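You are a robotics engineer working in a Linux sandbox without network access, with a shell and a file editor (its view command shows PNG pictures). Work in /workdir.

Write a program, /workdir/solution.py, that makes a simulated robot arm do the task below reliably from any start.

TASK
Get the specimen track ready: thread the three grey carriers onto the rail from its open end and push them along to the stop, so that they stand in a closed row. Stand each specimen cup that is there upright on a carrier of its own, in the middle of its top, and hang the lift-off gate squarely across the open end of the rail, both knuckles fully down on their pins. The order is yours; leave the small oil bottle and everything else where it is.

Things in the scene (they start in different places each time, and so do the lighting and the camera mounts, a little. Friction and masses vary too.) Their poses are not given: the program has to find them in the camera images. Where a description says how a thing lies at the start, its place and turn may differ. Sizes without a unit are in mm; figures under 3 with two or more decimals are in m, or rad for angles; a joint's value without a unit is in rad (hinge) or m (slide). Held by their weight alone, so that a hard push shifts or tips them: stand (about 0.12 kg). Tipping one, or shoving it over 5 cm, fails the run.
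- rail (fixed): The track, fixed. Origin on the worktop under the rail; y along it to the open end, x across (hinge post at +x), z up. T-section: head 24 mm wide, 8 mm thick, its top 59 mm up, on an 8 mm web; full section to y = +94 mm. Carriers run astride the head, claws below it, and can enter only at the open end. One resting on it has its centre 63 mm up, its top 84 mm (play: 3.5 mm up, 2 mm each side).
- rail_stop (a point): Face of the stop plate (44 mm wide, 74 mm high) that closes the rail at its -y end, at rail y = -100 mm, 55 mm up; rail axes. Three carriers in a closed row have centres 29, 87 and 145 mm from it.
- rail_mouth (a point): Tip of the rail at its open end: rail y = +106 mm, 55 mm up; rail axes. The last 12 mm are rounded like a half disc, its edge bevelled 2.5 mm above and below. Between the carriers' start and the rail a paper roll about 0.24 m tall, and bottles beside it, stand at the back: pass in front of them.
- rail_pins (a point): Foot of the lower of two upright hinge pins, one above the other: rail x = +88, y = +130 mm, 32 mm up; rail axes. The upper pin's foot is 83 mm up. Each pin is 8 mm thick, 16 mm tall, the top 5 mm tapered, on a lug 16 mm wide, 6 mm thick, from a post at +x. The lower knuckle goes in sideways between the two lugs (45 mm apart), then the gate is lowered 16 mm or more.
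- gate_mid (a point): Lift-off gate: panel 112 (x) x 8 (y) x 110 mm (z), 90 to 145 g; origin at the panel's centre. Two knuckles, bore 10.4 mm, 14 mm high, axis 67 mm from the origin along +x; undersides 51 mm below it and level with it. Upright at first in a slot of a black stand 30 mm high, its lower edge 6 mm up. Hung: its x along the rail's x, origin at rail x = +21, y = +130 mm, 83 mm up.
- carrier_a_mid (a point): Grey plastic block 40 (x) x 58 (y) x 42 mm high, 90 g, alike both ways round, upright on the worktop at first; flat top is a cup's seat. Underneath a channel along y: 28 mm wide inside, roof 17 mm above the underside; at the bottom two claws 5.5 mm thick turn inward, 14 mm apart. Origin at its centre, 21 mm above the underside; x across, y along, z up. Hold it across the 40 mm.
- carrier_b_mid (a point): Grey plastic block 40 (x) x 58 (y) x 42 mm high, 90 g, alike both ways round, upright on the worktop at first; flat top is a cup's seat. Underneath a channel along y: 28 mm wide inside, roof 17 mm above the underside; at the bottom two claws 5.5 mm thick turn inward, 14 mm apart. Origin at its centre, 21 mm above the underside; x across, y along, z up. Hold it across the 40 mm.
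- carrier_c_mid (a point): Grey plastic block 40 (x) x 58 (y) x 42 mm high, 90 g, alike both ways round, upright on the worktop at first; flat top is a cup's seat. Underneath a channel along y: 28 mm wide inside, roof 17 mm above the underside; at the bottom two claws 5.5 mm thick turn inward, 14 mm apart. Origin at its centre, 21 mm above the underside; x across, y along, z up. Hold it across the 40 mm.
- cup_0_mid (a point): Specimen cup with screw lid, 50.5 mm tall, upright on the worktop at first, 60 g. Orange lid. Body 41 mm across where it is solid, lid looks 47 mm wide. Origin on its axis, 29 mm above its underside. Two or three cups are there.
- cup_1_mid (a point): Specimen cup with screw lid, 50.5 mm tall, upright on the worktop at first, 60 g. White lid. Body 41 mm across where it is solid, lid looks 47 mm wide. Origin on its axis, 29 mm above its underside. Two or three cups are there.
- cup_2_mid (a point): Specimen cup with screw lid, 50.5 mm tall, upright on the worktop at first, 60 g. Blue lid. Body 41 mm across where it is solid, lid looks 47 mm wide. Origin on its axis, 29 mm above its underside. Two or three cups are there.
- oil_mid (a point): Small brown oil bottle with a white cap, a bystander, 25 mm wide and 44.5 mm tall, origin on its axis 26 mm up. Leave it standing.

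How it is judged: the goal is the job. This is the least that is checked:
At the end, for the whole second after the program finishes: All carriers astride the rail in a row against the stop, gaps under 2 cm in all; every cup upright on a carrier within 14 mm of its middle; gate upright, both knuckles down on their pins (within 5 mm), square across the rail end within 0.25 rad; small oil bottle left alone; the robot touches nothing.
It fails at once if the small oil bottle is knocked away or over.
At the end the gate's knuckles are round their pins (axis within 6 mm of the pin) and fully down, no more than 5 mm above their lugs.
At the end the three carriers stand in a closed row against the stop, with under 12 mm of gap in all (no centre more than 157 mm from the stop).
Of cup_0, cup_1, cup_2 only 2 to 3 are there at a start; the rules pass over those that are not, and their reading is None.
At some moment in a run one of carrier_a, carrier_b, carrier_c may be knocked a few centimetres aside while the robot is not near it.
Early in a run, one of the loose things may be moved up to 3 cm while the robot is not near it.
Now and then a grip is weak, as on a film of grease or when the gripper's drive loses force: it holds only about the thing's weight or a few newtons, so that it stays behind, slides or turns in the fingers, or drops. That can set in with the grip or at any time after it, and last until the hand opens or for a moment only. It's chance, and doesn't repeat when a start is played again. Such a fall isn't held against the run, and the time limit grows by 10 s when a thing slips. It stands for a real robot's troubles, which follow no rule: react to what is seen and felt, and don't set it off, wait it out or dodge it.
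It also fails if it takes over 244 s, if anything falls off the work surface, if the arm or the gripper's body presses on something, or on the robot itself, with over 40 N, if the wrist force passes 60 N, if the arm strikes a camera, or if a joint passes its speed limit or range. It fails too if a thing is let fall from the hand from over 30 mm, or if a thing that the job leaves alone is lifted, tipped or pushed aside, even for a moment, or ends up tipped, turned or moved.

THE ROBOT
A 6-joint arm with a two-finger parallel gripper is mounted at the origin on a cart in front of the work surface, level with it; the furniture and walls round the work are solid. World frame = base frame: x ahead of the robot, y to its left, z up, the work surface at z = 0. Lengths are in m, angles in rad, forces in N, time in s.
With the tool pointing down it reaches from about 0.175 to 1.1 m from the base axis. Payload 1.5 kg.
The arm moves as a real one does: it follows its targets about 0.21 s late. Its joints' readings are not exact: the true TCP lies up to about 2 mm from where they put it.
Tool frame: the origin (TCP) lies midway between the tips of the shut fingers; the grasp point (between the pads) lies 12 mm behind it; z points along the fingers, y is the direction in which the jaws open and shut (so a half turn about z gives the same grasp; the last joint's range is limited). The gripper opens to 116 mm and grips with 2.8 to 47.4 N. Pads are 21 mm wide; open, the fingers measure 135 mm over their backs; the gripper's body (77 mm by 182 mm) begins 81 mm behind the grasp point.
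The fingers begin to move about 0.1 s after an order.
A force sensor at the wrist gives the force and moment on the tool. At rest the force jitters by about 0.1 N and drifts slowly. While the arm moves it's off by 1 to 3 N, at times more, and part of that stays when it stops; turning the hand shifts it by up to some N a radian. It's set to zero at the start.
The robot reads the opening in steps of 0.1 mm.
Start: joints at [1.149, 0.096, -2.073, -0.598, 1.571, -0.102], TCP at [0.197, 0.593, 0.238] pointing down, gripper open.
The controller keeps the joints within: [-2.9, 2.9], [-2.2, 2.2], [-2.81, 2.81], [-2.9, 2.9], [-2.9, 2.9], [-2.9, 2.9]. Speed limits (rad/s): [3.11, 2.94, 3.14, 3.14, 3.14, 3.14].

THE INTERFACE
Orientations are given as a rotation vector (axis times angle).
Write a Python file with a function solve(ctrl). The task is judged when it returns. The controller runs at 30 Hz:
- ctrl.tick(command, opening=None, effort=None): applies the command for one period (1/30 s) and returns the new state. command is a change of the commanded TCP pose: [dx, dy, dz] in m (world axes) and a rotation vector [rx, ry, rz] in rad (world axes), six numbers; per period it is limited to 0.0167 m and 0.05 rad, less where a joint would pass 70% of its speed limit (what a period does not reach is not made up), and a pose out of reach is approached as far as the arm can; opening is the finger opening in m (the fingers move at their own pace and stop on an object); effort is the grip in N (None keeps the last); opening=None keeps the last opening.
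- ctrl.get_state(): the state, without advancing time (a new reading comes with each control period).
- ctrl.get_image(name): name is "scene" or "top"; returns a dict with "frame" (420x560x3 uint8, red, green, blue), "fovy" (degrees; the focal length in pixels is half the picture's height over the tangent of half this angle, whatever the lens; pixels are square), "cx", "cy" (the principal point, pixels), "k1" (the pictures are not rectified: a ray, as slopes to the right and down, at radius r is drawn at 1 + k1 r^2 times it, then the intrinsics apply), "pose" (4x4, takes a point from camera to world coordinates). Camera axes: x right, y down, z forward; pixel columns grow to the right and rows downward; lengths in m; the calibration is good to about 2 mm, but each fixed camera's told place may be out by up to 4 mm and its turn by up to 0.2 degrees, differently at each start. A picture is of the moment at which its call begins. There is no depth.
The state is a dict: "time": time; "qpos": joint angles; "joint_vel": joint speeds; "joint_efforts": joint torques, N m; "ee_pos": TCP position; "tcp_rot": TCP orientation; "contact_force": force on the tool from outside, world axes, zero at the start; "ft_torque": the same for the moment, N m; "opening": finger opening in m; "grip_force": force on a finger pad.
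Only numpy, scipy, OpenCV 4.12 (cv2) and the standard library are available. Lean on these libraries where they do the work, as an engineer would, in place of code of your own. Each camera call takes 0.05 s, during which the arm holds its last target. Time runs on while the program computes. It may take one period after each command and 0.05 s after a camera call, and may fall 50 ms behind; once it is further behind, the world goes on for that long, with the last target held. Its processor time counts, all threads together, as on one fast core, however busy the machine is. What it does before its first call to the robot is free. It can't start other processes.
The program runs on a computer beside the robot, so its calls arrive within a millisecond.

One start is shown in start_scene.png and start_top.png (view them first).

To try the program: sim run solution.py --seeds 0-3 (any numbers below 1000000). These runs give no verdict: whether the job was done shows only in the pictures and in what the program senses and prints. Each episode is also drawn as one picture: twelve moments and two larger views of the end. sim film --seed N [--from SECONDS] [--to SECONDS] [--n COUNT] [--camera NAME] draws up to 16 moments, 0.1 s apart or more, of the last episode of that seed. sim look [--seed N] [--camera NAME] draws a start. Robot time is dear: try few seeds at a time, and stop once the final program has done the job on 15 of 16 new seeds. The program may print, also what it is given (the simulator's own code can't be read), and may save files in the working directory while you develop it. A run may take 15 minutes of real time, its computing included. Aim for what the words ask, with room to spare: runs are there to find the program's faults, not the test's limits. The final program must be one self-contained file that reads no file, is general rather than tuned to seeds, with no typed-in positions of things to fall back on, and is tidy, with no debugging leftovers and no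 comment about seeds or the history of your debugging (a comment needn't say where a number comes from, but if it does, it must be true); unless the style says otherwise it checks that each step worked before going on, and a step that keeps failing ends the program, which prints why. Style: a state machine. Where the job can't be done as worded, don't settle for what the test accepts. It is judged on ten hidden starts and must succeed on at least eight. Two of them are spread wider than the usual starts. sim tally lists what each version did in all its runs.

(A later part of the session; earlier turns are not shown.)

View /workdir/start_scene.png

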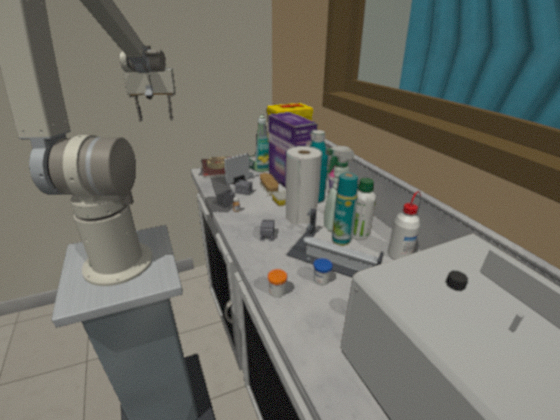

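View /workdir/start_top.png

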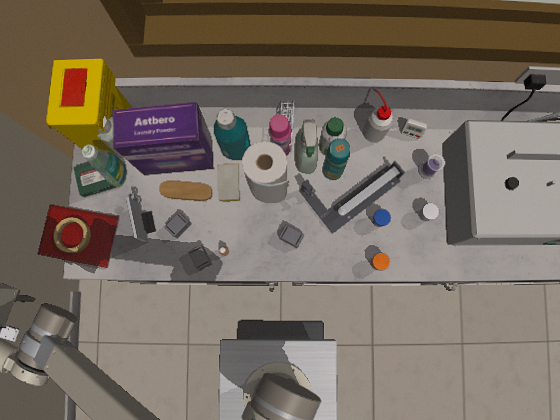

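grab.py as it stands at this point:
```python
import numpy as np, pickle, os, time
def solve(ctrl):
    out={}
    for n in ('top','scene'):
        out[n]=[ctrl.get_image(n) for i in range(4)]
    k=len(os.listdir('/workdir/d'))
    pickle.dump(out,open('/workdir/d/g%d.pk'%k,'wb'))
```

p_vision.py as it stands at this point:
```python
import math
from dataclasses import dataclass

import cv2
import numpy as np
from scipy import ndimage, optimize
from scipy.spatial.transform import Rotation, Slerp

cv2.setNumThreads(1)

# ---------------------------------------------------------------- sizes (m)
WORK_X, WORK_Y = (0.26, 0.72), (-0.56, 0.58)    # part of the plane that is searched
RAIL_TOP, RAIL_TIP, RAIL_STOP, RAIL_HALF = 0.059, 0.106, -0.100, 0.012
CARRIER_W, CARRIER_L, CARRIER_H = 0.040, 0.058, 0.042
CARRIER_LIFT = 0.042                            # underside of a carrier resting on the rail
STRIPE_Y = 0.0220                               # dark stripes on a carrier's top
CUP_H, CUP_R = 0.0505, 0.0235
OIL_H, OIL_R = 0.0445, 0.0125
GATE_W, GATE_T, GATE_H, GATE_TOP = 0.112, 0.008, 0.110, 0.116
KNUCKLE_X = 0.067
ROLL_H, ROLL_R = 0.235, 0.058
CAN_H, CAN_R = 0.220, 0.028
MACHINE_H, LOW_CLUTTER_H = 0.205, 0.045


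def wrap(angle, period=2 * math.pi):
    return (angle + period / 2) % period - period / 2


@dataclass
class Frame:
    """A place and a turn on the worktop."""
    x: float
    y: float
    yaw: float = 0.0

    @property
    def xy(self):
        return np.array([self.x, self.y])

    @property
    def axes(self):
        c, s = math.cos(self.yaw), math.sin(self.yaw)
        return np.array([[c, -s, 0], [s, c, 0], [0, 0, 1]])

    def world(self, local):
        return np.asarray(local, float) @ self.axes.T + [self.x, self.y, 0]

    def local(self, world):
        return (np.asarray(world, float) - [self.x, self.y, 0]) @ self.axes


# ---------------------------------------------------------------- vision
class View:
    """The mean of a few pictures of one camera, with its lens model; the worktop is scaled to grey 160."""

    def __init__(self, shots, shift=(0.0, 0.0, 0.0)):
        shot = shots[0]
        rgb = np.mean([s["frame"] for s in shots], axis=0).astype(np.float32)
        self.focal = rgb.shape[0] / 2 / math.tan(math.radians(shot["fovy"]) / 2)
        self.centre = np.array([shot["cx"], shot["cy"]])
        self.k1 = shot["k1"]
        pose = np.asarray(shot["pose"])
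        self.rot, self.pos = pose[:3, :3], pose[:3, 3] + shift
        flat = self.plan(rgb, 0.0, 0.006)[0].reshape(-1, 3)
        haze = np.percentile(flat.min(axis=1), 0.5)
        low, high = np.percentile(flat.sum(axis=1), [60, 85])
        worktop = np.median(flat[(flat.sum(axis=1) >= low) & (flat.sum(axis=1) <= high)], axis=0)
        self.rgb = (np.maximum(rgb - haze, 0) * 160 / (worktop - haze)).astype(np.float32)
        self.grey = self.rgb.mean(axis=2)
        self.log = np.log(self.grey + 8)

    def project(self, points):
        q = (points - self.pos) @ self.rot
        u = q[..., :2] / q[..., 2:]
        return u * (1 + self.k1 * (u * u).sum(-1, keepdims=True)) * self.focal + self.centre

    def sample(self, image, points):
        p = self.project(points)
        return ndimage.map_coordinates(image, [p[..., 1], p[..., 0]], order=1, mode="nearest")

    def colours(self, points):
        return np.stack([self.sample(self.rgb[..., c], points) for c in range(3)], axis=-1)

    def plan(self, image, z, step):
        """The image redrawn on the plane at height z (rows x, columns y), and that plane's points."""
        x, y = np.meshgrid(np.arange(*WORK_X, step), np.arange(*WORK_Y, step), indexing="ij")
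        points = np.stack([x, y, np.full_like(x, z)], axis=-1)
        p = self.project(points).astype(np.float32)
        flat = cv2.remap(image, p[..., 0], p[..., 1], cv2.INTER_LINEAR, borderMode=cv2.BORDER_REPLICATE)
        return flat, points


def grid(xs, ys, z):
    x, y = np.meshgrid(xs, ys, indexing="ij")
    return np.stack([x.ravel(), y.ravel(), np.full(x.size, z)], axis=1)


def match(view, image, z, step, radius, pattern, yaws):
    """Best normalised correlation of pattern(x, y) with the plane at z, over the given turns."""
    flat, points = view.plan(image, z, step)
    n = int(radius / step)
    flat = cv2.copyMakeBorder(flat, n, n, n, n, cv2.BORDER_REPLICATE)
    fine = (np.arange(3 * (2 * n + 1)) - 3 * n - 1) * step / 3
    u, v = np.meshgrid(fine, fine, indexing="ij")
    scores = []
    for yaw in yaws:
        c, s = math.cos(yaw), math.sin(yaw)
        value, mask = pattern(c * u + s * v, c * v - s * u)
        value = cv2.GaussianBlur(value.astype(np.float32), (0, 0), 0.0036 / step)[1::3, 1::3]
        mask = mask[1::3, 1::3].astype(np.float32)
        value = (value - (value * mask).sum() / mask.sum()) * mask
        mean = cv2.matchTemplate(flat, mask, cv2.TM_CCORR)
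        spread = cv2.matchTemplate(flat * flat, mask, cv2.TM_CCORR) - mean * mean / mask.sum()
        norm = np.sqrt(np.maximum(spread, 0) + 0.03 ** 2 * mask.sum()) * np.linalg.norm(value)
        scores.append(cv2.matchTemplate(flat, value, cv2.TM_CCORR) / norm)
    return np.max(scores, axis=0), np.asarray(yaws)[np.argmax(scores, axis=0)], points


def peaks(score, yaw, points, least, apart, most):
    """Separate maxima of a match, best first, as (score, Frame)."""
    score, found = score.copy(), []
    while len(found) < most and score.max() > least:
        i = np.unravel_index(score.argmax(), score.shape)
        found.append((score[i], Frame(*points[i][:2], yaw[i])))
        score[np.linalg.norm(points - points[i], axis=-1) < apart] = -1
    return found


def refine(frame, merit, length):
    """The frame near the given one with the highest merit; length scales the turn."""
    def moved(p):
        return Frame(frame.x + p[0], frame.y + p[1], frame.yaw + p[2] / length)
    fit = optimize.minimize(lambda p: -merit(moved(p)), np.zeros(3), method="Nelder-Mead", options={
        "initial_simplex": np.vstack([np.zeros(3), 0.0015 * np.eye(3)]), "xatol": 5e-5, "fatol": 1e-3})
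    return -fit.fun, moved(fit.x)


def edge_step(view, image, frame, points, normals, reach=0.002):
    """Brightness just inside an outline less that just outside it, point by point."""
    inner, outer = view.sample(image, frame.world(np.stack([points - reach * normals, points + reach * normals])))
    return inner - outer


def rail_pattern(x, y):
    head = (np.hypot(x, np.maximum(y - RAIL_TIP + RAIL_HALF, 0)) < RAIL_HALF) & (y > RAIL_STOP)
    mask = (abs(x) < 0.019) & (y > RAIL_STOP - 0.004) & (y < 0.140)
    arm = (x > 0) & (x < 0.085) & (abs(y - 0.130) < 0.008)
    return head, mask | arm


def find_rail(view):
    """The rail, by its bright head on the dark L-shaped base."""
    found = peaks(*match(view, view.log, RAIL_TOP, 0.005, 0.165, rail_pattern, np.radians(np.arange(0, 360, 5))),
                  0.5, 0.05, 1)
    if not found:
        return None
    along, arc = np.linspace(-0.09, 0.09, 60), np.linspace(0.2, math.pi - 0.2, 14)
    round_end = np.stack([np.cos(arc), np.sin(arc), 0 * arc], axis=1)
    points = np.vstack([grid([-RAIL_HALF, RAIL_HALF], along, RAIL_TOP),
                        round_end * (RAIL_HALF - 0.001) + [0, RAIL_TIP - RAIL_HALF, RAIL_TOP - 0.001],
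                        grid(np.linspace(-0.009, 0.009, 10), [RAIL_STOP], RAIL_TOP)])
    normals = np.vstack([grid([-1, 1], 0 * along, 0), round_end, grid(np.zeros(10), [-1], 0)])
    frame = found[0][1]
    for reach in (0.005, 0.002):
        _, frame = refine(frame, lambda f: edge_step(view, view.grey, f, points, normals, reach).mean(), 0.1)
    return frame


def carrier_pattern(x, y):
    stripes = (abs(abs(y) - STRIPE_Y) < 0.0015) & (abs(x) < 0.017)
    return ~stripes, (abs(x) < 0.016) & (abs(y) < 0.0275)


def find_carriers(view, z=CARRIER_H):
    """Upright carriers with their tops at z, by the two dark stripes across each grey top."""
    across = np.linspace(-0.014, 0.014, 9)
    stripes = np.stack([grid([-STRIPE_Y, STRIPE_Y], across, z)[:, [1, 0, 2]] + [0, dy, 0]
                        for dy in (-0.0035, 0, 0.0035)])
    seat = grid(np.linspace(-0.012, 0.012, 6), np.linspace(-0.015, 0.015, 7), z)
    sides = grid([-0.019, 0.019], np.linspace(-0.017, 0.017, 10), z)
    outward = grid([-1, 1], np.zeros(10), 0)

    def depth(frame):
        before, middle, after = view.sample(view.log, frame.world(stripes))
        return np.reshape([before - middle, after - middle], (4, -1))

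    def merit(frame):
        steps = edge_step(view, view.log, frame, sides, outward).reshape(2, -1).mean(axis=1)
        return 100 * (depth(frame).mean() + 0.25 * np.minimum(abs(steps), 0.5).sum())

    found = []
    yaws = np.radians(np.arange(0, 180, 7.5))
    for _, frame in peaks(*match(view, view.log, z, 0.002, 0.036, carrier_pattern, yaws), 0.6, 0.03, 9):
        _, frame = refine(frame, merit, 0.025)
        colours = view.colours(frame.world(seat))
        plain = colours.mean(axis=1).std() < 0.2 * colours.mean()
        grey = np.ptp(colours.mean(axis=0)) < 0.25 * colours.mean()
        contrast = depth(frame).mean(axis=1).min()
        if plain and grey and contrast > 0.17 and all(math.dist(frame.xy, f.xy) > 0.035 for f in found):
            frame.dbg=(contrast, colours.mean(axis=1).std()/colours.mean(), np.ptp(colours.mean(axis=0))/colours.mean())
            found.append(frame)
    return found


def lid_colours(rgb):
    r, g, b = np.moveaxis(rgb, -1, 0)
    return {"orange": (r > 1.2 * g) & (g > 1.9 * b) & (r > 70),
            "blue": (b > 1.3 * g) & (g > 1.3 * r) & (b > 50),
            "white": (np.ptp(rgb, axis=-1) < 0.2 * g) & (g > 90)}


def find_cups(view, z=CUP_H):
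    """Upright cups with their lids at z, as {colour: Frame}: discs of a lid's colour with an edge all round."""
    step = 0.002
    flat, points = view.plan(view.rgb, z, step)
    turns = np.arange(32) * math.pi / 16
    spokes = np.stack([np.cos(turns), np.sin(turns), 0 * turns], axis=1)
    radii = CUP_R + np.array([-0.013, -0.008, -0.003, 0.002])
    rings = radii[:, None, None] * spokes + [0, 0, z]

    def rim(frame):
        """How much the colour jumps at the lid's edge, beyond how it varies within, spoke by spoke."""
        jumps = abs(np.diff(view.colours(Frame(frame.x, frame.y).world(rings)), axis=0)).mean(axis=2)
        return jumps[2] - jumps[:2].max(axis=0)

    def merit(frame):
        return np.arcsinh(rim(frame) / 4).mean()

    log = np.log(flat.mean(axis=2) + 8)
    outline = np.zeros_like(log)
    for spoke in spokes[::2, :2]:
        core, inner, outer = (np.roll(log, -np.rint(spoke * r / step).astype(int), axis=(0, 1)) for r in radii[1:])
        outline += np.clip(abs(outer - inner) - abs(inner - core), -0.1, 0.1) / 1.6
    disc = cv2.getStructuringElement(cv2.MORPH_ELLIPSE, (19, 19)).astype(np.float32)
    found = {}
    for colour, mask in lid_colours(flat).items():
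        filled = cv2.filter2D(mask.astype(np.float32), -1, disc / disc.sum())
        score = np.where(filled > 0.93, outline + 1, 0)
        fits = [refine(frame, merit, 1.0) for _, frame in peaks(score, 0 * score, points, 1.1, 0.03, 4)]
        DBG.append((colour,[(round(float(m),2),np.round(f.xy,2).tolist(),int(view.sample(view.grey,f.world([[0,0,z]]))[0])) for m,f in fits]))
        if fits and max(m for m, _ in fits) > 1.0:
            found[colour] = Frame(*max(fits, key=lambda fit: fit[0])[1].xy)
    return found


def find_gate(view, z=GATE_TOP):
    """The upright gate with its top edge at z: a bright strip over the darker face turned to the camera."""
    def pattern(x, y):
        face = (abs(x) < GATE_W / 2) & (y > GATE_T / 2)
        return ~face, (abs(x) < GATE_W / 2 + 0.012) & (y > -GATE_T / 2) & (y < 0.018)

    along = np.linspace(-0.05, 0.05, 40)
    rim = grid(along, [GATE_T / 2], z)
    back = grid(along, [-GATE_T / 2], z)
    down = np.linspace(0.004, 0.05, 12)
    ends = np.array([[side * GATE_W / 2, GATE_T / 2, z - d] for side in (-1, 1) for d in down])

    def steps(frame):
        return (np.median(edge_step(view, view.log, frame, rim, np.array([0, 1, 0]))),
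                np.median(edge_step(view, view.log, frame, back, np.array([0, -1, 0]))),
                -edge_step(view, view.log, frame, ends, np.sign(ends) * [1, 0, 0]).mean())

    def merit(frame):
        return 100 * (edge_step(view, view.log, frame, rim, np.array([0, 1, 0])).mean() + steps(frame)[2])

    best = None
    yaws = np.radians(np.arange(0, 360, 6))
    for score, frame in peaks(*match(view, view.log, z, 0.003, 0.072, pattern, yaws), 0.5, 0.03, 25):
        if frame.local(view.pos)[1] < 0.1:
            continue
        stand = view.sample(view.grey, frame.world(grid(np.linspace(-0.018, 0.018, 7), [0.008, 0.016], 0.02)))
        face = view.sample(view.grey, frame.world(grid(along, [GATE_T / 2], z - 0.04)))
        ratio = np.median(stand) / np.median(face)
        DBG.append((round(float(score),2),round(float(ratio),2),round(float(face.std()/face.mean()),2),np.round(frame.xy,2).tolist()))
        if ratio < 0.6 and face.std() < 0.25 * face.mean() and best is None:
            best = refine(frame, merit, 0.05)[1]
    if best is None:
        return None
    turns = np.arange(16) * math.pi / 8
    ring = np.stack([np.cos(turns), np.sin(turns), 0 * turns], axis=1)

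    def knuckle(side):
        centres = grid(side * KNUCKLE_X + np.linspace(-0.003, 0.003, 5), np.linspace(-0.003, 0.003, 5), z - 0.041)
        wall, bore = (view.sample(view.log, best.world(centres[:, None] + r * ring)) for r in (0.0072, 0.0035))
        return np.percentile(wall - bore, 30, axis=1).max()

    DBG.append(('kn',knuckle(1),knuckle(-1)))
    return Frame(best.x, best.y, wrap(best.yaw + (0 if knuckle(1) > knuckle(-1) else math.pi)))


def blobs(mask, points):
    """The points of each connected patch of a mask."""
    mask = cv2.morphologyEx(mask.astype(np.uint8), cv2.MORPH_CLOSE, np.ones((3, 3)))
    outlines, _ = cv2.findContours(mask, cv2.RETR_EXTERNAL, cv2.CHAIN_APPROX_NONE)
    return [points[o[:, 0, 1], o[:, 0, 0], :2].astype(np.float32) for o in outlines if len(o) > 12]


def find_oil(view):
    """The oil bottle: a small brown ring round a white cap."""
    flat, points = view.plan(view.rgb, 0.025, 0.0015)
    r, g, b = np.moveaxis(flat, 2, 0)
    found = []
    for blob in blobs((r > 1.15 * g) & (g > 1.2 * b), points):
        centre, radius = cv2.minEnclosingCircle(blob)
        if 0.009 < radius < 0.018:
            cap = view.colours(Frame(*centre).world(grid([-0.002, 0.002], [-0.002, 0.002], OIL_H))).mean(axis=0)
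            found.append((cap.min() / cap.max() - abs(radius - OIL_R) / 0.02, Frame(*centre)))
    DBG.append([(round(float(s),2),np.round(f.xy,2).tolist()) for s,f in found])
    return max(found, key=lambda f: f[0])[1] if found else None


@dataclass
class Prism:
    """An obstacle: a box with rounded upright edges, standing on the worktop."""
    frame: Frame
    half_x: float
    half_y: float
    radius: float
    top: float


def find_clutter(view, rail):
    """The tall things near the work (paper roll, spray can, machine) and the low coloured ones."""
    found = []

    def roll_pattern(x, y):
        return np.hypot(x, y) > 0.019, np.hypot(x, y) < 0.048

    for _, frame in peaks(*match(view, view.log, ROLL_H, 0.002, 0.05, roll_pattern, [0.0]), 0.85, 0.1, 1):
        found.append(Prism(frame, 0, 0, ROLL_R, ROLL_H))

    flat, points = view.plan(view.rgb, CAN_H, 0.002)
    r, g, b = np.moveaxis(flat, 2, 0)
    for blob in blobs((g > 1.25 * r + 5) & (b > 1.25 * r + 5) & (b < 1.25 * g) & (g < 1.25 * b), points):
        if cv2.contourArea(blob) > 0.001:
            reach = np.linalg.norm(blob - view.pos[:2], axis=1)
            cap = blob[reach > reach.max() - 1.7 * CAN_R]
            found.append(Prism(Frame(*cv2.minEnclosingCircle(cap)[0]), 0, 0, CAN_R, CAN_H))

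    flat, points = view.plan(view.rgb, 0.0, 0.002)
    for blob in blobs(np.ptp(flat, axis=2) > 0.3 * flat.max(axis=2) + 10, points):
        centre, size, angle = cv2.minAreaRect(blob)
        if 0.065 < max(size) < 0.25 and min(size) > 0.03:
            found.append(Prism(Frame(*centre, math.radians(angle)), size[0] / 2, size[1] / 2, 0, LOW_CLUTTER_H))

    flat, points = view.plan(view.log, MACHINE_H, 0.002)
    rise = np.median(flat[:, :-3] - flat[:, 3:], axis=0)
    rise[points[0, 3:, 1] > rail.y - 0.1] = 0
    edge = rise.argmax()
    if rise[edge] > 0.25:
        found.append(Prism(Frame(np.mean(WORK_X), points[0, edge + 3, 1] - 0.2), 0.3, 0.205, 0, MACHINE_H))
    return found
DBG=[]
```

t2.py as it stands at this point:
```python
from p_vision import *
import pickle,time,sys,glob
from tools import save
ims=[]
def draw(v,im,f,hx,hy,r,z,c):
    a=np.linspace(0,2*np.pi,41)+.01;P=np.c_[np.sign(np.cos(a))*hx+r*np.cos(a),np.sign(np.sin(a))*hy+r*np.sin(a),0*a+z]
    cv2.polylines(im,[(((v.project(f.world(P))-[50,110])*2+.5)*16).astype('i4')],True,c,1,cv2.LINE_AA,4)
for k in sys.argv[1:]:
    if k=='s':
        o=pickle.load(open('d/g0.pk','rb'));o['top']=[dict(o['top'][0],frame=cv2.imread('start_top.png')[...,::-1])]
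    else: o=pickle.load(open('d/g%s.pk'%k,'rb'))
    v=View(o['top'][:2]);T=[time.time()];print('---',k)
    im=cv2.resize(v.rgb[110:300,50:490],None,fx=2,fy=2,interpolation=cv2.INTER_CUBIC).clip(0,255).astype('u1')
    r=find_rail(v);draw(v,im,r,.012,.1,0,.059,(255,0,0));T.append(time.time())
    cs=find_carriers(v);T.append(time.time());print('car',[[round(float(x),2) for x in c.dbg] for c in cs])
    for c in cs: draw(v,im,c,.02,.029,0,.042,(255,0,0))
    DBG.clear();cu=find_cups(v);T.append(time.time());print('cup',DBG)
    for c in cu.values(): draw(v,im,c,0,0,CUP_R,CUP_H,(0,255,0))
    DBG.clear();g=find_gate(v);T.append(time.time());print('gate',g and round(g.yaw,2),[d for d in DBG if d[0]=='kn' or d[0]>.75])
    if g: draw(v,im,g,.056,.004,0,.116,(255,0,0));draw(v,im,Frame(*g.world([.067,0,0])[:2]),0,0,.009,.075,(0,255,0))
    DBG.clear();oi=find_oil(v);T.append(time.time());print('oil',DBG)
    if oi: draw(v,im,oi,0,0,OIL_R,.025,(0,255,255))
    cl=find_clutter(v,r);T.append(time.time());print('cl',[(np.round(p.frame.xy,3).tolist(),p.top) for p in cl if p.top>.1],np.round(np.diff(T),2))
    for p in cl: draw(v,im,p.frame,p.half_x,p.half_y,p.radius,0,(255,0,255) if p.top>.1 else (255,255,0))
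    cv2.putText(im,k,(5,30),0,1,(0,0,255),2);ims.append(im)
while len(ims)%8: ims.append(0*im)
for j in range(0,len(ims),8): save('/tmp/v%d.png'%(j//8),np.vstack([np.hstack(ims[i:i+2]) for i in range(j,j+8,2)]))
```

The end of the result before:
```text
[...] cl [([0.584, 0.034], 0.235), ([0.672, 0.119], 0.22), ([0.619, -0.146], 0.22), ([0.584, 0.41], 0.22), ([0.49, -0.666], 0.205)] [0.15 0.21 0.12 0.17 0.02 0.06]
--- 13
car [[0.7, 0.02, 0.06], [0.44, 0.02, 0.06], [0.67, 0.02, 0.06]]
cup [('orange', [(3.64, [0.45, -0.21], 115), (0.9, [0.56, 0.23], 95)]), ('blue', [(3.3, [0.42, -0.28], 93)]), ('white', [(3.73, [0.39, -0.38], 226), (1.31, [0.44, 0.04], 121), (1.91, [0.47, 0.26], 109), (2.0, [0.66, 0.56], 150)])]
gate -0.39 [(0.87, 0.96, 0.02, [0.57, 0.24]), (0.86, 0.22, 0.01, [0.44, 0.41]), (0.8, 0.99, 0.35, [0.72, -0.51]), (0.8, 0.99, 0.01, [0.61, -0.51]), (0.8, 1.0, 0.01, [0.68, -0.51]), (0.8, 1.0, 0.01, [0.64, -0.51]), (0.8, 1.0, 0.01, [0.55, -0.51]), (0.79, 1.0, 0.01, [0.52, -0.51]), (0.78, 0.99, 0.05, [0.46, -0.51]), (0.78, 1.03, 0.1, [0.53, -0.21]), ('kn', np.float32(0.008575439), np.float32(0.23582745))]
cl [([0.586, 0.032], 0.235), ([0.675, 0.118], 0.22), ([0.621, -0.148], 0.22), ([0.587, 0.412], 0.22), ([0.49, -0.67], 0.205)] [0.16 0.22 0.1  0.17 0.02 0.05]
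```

```bash
cd /workdir; python3 - <<'E'
s=open('p_vision.py').read()
def rep(a,b):
    global s
    assert a in s,a
    s=s.replace(a,b)
def between(a,b,new):
    global s
    i=s.index(a);j=s.index(b,i);s=s[:i]+new+s[j:]
rep("< 0.2 * g) & (g > 90)","< 0.35 * g) & (g > 80)")
rep("def find_cups(view, z=CUP_H):","def find_cups(view, rail, z=CUP_H):")
rep('''    log = np.log(flat.mean(axis=2) + 8)
''','''    def bright(frame):
        lid, around = view.sample(view.grey, frame.world(np.multiply.outer([0.01, 0.04], spokes) + [0, 0, z]))
        return np.median(lid) > 0.88 * np.percentile(around, 80)

    near = np.linalg.norm(points[..., :2] - rail.xy, axis=-1) < 0.32
    log = np.log(flat.mean(axis=2) + 8)
''')
between("        score = np.where(filled","        DBG.append((colour",'''        score = np.where((filled > 0.93) & near, outline + 1, 0)
        spots = [frame for _, frame in peaks(score, 0 * score, points, 1.05, 0.03, 10)]
        fits = [refine(frame, merit, 1.0) for frame in spots if colour != "white" or bright(frame)]
''')
rep("in fits) > 1.0","in fits) > 1.6")
between("    best = None\n    yaws","    turns = np.arange(16)",'''    def on_stand(frame):
        stand = view.sample(view.grey, frame.world(grid(np.linspace(-0.018, 0.018, 7), [0.008, 0.016], 0.02)))
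        face = view.sample(view.grey, frame.world(grid(along, [GATE_T / 2], z - 0.04)))
        DBG.append((round(float(np.median(stand) / np.median(face)),2),round(float(face.std()/face.mean()),2),np.round(frame.xy,2).tolist()))
        return np.median(stand) < 0.68 * np.median(face) and face.std() < 0.3 * face.mean()

    spots = []
    for yaws in np.radians(np.arange(0, 360, 6)).reshape(6, -1):
        score, yaw, points = match(view, view.log, z, 0.003, 0.072, pattern, yaws)
        towards = view.pos - points
        score[np.cos(yaw) * towards[..., 1] - np.sin(yaw) * towards[..., 0] < 0.1] = 0
        spots += [(s, f) for s, f in peaks(score, yaw, points, 0.55, 0.04, 12) if on_stand(f)]
    if not spots:
        return None
    DBG.append(('kn',[(round(float(s),2),np.round(f.xy,2).tolist()) for s,f in spots]))
    best = refine(max(spots, key=lambda spot: spot[0])[1], merit, 0.05)[1]
''')
open('p_vision.py','w').write(s)
E
sed -i 's/find_cups(v)/find_cups(v,r)/; s/ or d\[0\]>.75//' t2.py; sim run grab.py --seeds 14-22 | tail -1; python3 t2.py s $(seq 0 22) | grep -v '^oil\|^cl' | sed "s/.*'white'/white/"
```

View /tmp/v2.png

```text
9 run
--- s
car [[0.43, 0.01, 0.07], [0.44, 0.02, 0.07], [0.49, 0.02, 0.06]]
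white, [(3.6, [0.48, -0.41], 208), (1.34, [0.7, -0.09], 170), (0.73, [0.57, -0.04], 170), (0.96, [0.27, -0.15], 145), (1.2, [0.52, -0.03], 164)])]
gate -2.92 [('kn', [(0.66, [0.53, -0.16]), (0.65, [0.56, -0.21]), (0.76, [0.48, 0.39]), (0.59, [0.44, 0.39])]), ('kn', np.float32(0.025668144), np.float32(-0.021849632))]
--- 0
car [[0.64, 0.01, 0.11], [0.8, 0.01, 0.11], [0.52, 0.01, 0.1]]
white, [(3.55, [0.41, -0.2], 211), (0.55, [0.7, -0.09], 172), (1.17, [0.28, -0.22], 149), (1.54, [0.59, 0.06], 191), (1.02, [0.66, 0.02], 189), (0.72, [0.28, -0.26], 151)])]
gate -0.07 [('kn', [(0.9, [0.44, 0.4]), (0.85, [0.43, 0.4])]), ('kn', np.float32(0.03507042), np.float32(0.21721411))]
--- 1
car [[0.68, 0.01, 0.08], [0.66, 0.01, 0.08], [0.57, 0.01, 0.07]]
white, [(1.34, [0.6, 0.05], 183), (0.9, [0.67, 0.01], 183), (1.0, [0.28, -0.27], 144), (1.02, [0.45, -0.56], 170)])]
gate 0.18 [('kn', [(0.66, [0.49, 0.48]), (0.57, [0.45, 0.4]), (0.89, [0.44, 0.41])]), ('kn', np.float32(0.02014041), np.float32(0.23224616))]
--- 2
car [[0.45, 0.01, 0.03], [0.47, 0.02, 0.03], [0.42, 0.02, 0.03]]
white, [(3.26, [0.41, -0.18], 183), (0.89, [0.28, -0.23], 140), (1.24, [0.59, 0.05], 173), (1.19, [0.45, -0.55], 160), (0.98, [0.67, 0.02], 174), (1.28, [0.28, -0.27], 138), (1.65, [0.57, -0.44], 158), (1.29, [0.55, -0.15], 164), (0.98, [0.62, 0.01], 173)])]
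gate -0.35 [('kn', [(0.93, [0.46, 0.4])]), ('kn', np.float32(0.025357008), np.float32(0.3027494))]
--- 3
car [[0.6, 0.01, 0.05], [0.76, 0.02, 0.05], [0.94, 0.02, 0.05]]
white, [(3.63, [0.42, -0.37], 211), (1.92, [0.45, -0.15], 163), (0.83, [0.28, -0.47], 148), (0.51, [0.7, -0.09], 170), (0.71, [0.28, -0.27], 146)])]
gate -0.27 [('kn', [(0.89, [0.36, 0.39]), (0.56, [0.36, 0.38]), (0.62, [0.72, -0.3])]), ('kn', np.float32(0.006291628), np.float32(0.2780006))]
--- 4
car [[0.56, 0.01, 0.08], [0.72, 0.02, 0.08], [0.42, 0.01, 0.08]]
white, [(2.45, [0.41, -0.28], 168), (1.01, [0.7, -0.09], 144), (0.55, [0.58, -0.55], 148), (1.24, [0.59, 0.06], 157), (0.87, [0.66, 0.01], 157), (0.93, [0.6, 0.01], 157), (1.67, [0.59, -0.04], 163), (0.34, [0.58, 0.03], 158)])]
gate -0.25 [('kn', [(0.92, [0.45, 0.39]), (0.63, [0.45, 0.39]), (0.66, [0.71, -0.3])]), ('kn', np.float32(0.0060858727), np.float32(0.21417522))]
--- 5
car [[0.6, 0.02, 0.03], [0.54, 0.02, 0.03], [0.42, 0.01, 0.03]]
white, [(2.73, [0.44, -0.35], 172), (1.28, [0.28, -0.22], 129), (1.2, [0.71, -0.09], 146), (1.16, [0.6, 0.06], 160), (1.03, [0.61, 0.01], 160), (1.77, [0.59, -0.04], 163), (0.78, [0.66, 0.01], 161), (1.05, [0.58, -0.44], 161)])]
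gate -0.36 [('kn', [(0.92, [0.4, 0.4]), (0.61, [0.72, -0.3])]), ('kn', np.float32(-0.003150463), np.float32(0.24127722))]
--- 6
car [[0.42, 0.02, 0.1], [0.4, 0.01, 0.09], [0.35, 0.01, 0.09], [0.24, 0.15, 0.02]]
white, [(2.42, [0.35, -0.38], 170), (0.52, [0.57, -0.55], 148), (1.02, [0.61, 0.01], 158), (0.38, [0.49, -0.55], 149), (1.36, [0.45, -0.55], 150), (1.29, [0.6, 0.06], 157), (0.89, [0.67, 0.02], 156), (1.12, [0.7, -0.22], 167), (1.4, [0.54, -0.15], 164), (0.93, [0.71, -0.09], 143)])]
gate -0.13 [('kn', [(0.91, [0.47, 0.4]), (0.79, [0.46, 0.4]), (0.78, [0.71, -0.3])]), ('kn', np.float32(0.020200491), np.float32(0.21583796))]
--- 7
car [[0.73, 0.01, 0.07], [0.86, 0.01, 0.07], [0.66, 0.01, 0.08]]
white, [(3.14, [0.41, -0.35], 185), (1.77, [0.58, -0.44], 162), (0.52, [0.26, -0.27], 139), (1.1, [0.7, -0.22], 165), (0.51, [0.27, -0.46], 140), (1.4, [0.52, -0.44], 153), (1.18, [0.45, -0.56], 160), (0.9, [0.59, -0.37], 155)])]
gate 0.26 [('kn', [(0.6, [0.64, 0.27]), (0.91, [0.4, 0.32])]), ('kn', np.float32(0.0017828941), np.float32(0.10253525))]
--- 8
car [[0.6, 0.02, 0.06], [0.82, 0.02, 0.06], [0.6, 0.02, 0.06]]
white, [(2.55, [0.37, -0.43], 175), (1.17, [0.28, -0.23], 132), (0.97, [0.67, 0.01], 163), (1.02, [0.61, 0.0], 164), (1.24, [0.6, 0.06], 163), (0.83, [0.48, -0.06], 153), (1.29, [0.71, -0.09], 150)])]
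gate -0.11 [('kn', [(0.74, [0.63, 0.34]), (0.61, [0.64, 0.23]), (0.6, [0.64, 0.27]), (0.96, [0.45, 0.38]), (0.59, [0.55, -0.21]), (0.82, [0.45, 0.38])]), ('kn', np.float32(0.0024039745), np.float32(0.25963402))]
--- 9
car [[0.52, 0.01, 0.02], [0.53, 0.01, 0.02], [0.51, 0.01, 0.02]]
white, [(3.0, [0.4, -0.4], 183), (0.94, [0.28, -0.27], 137), (1.0, [0.28, -0.23], 138), (0.84, [0.62, 0.01], 170), (0.96, [0.67, 0.02], 171), (1.12, [0.28, -0.43], 136), (0.97, [0.45, -0.55], 161), (0.6, [0.28, -0.38], 135), (0.51, [0.57, -0.55], 161)])]
gate 0.33 [('kn', [(0.61, [0.71, 0.35]), (0.59, [0.54, -0.23]), (0.9, [0.42, 0.4])]), ('kn', np.float32(-0.0044739246), np.float32(0.28016996))]
--- 10
car [[0.6, 0.02, 0.06], [0.52, 0.02, 0.06], [0.38, 0.02, 0.06]]
white, [(3.51, [0.4, -0.42], 222), (0.99, [0.28, -0.23], 152), (1.1, [0.71, -0.09], 178), (0.77, [0.28, -0.26], 150), (1.0, [0.44, -0.55], 187), (0.87, [0.61, 0.01], 195)])]
gate 0.27 [('kn', [(0.65, [0.61, -0.1]), (0.85, [0.44, 0.38]), (0.56, [0.72, -0.3])]), ('kn', np.float32(0.0014498234), np.float32(0.111783266))]
--- 11
car [[0.48, 0.01, 0.13], [0.44, 0.01, 0.13], [0.42, 0.01, 0.13], [0.44, 0.08, 0.01]]
white, [(3.27, [0.38, -0.3], 203), (0.73, [0.7, -0.08], 179), (0.9, [0.28, -0.27], 156), (0.92, [0.28, -0.22], 157), (0.67, [0.28, -0.51], 150)])]
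gate -0.29 [('kn', [(0.95, [0.39, 0.35]), (0.56, [0.38, 0.34])]), ('kn', np.float32(0.004943371), np.float32(0.4522028))]
--- 12
car [[0.81, 0.02, 0.08], [0.52, 0.01, 0.07], [0.6, 0.01, 0.08], [0.21, 0.02, 0.01]]
white, [(3.35, [0.48, -0.42], 190), (0.81, [0.28, -0.27], 143), (1.16, [0.28, -0.22], 143), (1.08, [0.6, 0.07], 178), (0.96, [0.67, 0.02], 177), (0.99, [0.61, 0.01], 178), (1.06, [0.6, -0.03], 166), (0.34, [0.32, -0.34], 166), (1.35, [0.71, -0.09], 164)])]
gate -0.32 [('kn', [(0.94, [0.45, 0.39]), (0.65, [0.72, -0.3])]), ('kn', np.float32(0.019030333), np.float32(0.26157355))]
--- 13
car [[0.7, 0.02, 0.06], [0.44, 0.02, 0.06], [0.67, 0.02, 0.06]]
white, [(3.73, [0.39, -0.38], 226), (1.29, [0.7, -0.09], 175), (1.16, [0.6, 0.0], 197), (1.09, [0.67, 0.02], 194), (1.43, [0.6, 0.06], 194), (0.73, [0.28, -0.27], 147), (0.3, [0.57, -0.55], 182)])]
gate -0.39 [('kn', [(0.86, [0.44, 0.41]), (0.67, [0.72, -0.3])]), ('kn', np.float32(0.008575439), np.float32(0.23582745))]
--- 14
car [[0.57, 0.01, 0.06], [0.61, 0.01, 0.06], [0.42, 0.01, 0.06]]
white, [(3.38, [0.35, -0.32], 203), (0.7, [0.7, -0.09], 168), (0.74, [0.28, -0.5], 141), (0.94, [0.28, -0.22], 146), (0.64, [0.28, -0.26], 148), (1.12, [0.7, -0.21], 165), (1.25, [0.43, -0.44], 156), (1.08, [0.28, -0.43], 145), (1.58, [0.52, -0.42], 158), (1.45, [0.33, -0.36], 168)])]
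gate 0.09 [('kn', [(0.63, [0.4, 0.34]), (0.96, [0.39, 0.35])]), ('kn', np.float32(0.00996995), np.float32(0.22580457))]
--- 15
car [[0.48, 0.02, 0.1], [0.6, 0.01, 0.1], [0.5, 0.02, 0.1]]
white, [(3.48, [0.36, -0.33], 211), (1.35, [0.28, -0.23], 149), (1.4, [0.28, -0.27], 148), (1.21, [0.58, -0.39], 154), (0.56, [0.7, -0.56], 177), (0.91, [0.67, 0.02], 189), (1.14, [0.55, -0.36], 153)])]
gate 0.17 [('kn', [(0.91, [0.44, 0.37])]), ('kn', np.float32(-0.0016131401), np.float32(0.16436267))]
--- 16
car [[0.46, 0.02, 0.05], [0.58, 0.02, 0.05], [0.48, 0.02, 0.05]]
white, [(0.97, [0.6, 0.07], 156), (0.49, [0.59, -0.1], 166), (0.88, [0.67, 0.02], 154), (1.35, [0.71, -0.09], 140), (0.38, [0.56, -0.55], 146), (0.99, [0.62, 0.01], 155)])]
gate -0.13 [('kn', [(0.95, [0.45, 0.39]), (0.79, [0.45, 0.39])]), ('kn', np.float32(0.010958433), np.float32(0.26155448))]
--- 17
car [[0.44, 0.01, 0.06], [0.85, 0.01, 0.06], [0.49, 0.01, 0.06], [0.4, 0.19, 0.0]]
white, [(2.88, [0.36, -0.27], 177), (1.2, [0.28, -0.23], 132), (1.34, [0.71, -0.09], 153), (1.0, [0.61, 0.0], 166), (1.41, [0.49, -0.16], 160), (0.98, [0.28, -0.18], 133)])]
gate 0.28 [('kn', [(0.92, [0.39, 0.36]), (0.66, [0.72, -0.3])]), ('kn', np.float32(0.1224401), np.float32(0.19377708))]
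--- 18
car [[0.63, 0.02, 0.09], [0.59, 0.02, 0.09], [0.61, 0.01, 0.08]]
white, [(3.41, [0.37, -0.37], 204), (1.39, [0.28, -0.23], 147), (1.52, [0.28, -0.27], 146), (1.05, [0.28, -0.35], 146), (0.61, [0.65, -0.1], 77), (1.47, [0.6, 0.06], 186)])]
gate 0.06 [('kn', [(0.68, [0.47, 0.38]), (0.91, [0.47, 0.39]), (0.63, [0.72, -0.3])]), ('kn', np.float32(-0.00400424), np.float32(0.20197344))]
--- 19
car [[0.45, 0.02, 0.03], [0.4, 0.02, 0.04], [0.34, 0.02, 0.03]]
white, [(3.24, [0.59, -0.29], 208), (1.14, [0.28, -0.23], 151), (1.08, [0.28, -0.51], 143), (1.02, [0.61, 0.01], 189), (0.97, [0.28, -0.02], 148), (0.34, [0.59, -0.54], 179)])]
gate -3.11 [('kn', [(0.64, [0.38, 0.38]), (0.84, [0.38, 0.38]), (0.59, [0.72, -0.29])]), ('kn', np.float32(0.18740058), np.float32(0.1458745))]
--- 20
car [[0.41, 0.01, 0.07], [0.46, 0.01, 0.07], [0.45, 0.01, 0.07], [0.26, 0.1, 0.0]]
white, [(3.14, [0.41, -0.31], 197), (1.3, [0.46, -0.23], 170), (0.62, [0.7, -0.1], 169)])]
gate -0.24 [('kn', [(0.65, [0.4, 0.34]), (0.58, [0.63, 0.56]), (0.65, [0.61, -0.19])]), ('kn', np.float32(0.0047574043), np.float32(0.0003581047))]
--- 21
car [[0.46, 0.01, 0.02], [0.38, 0.01, 0.02], [0.3, 0.01, 0.02]]
white, [(3.41, [0.41, -0.36], 197), (1.11, [0.6, -0.04], 165), (1.44, [0.6, 0.06], 179), (0.94, [0.67, 0.02], 178), (0.86, [0.29, -0.23], 142), (1.1, [0.61, 0.01], 181), (0.23, [0.25, -0.27], 143), (1.68, [0.33, -0.24], 159), (0.26, [0.57, -0.55], 170), (1.37, [0.57, -0.13], 161)])]
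gate -0.3 [('kn', [(0.6, [0.54, -0.52]), (0.87, [0.46, 0.42])]), ('kn', np.float32(0.027087688), np.float32(0.2976308))]
--- 22
car [[0.52, 0.02, 0.06], [0.52, 0.02, 0.06], [0.44, 0.02, 0.07]]
white, [(0.94, [0.7, -0.1], 147), (2.44, [0.47, -0.31], 172), (0.72, [0.28, -0.23], 129), (0.99, [0.61, 0.0], 161), (0.95, [0.66, 0.01], 160), (0.89, [0.48, -0.27], 142), (1.43, [0.58, -0.44], 162), (1.36, [0.59, 0.05], 160)])]
gate 0.26 [('kn', [(0.71, [0.56, -0.24]), (0.9, [0.44, 0.41])]), ('kn', np.float32(0.0051851273), np.float32(0.24362803))]
```

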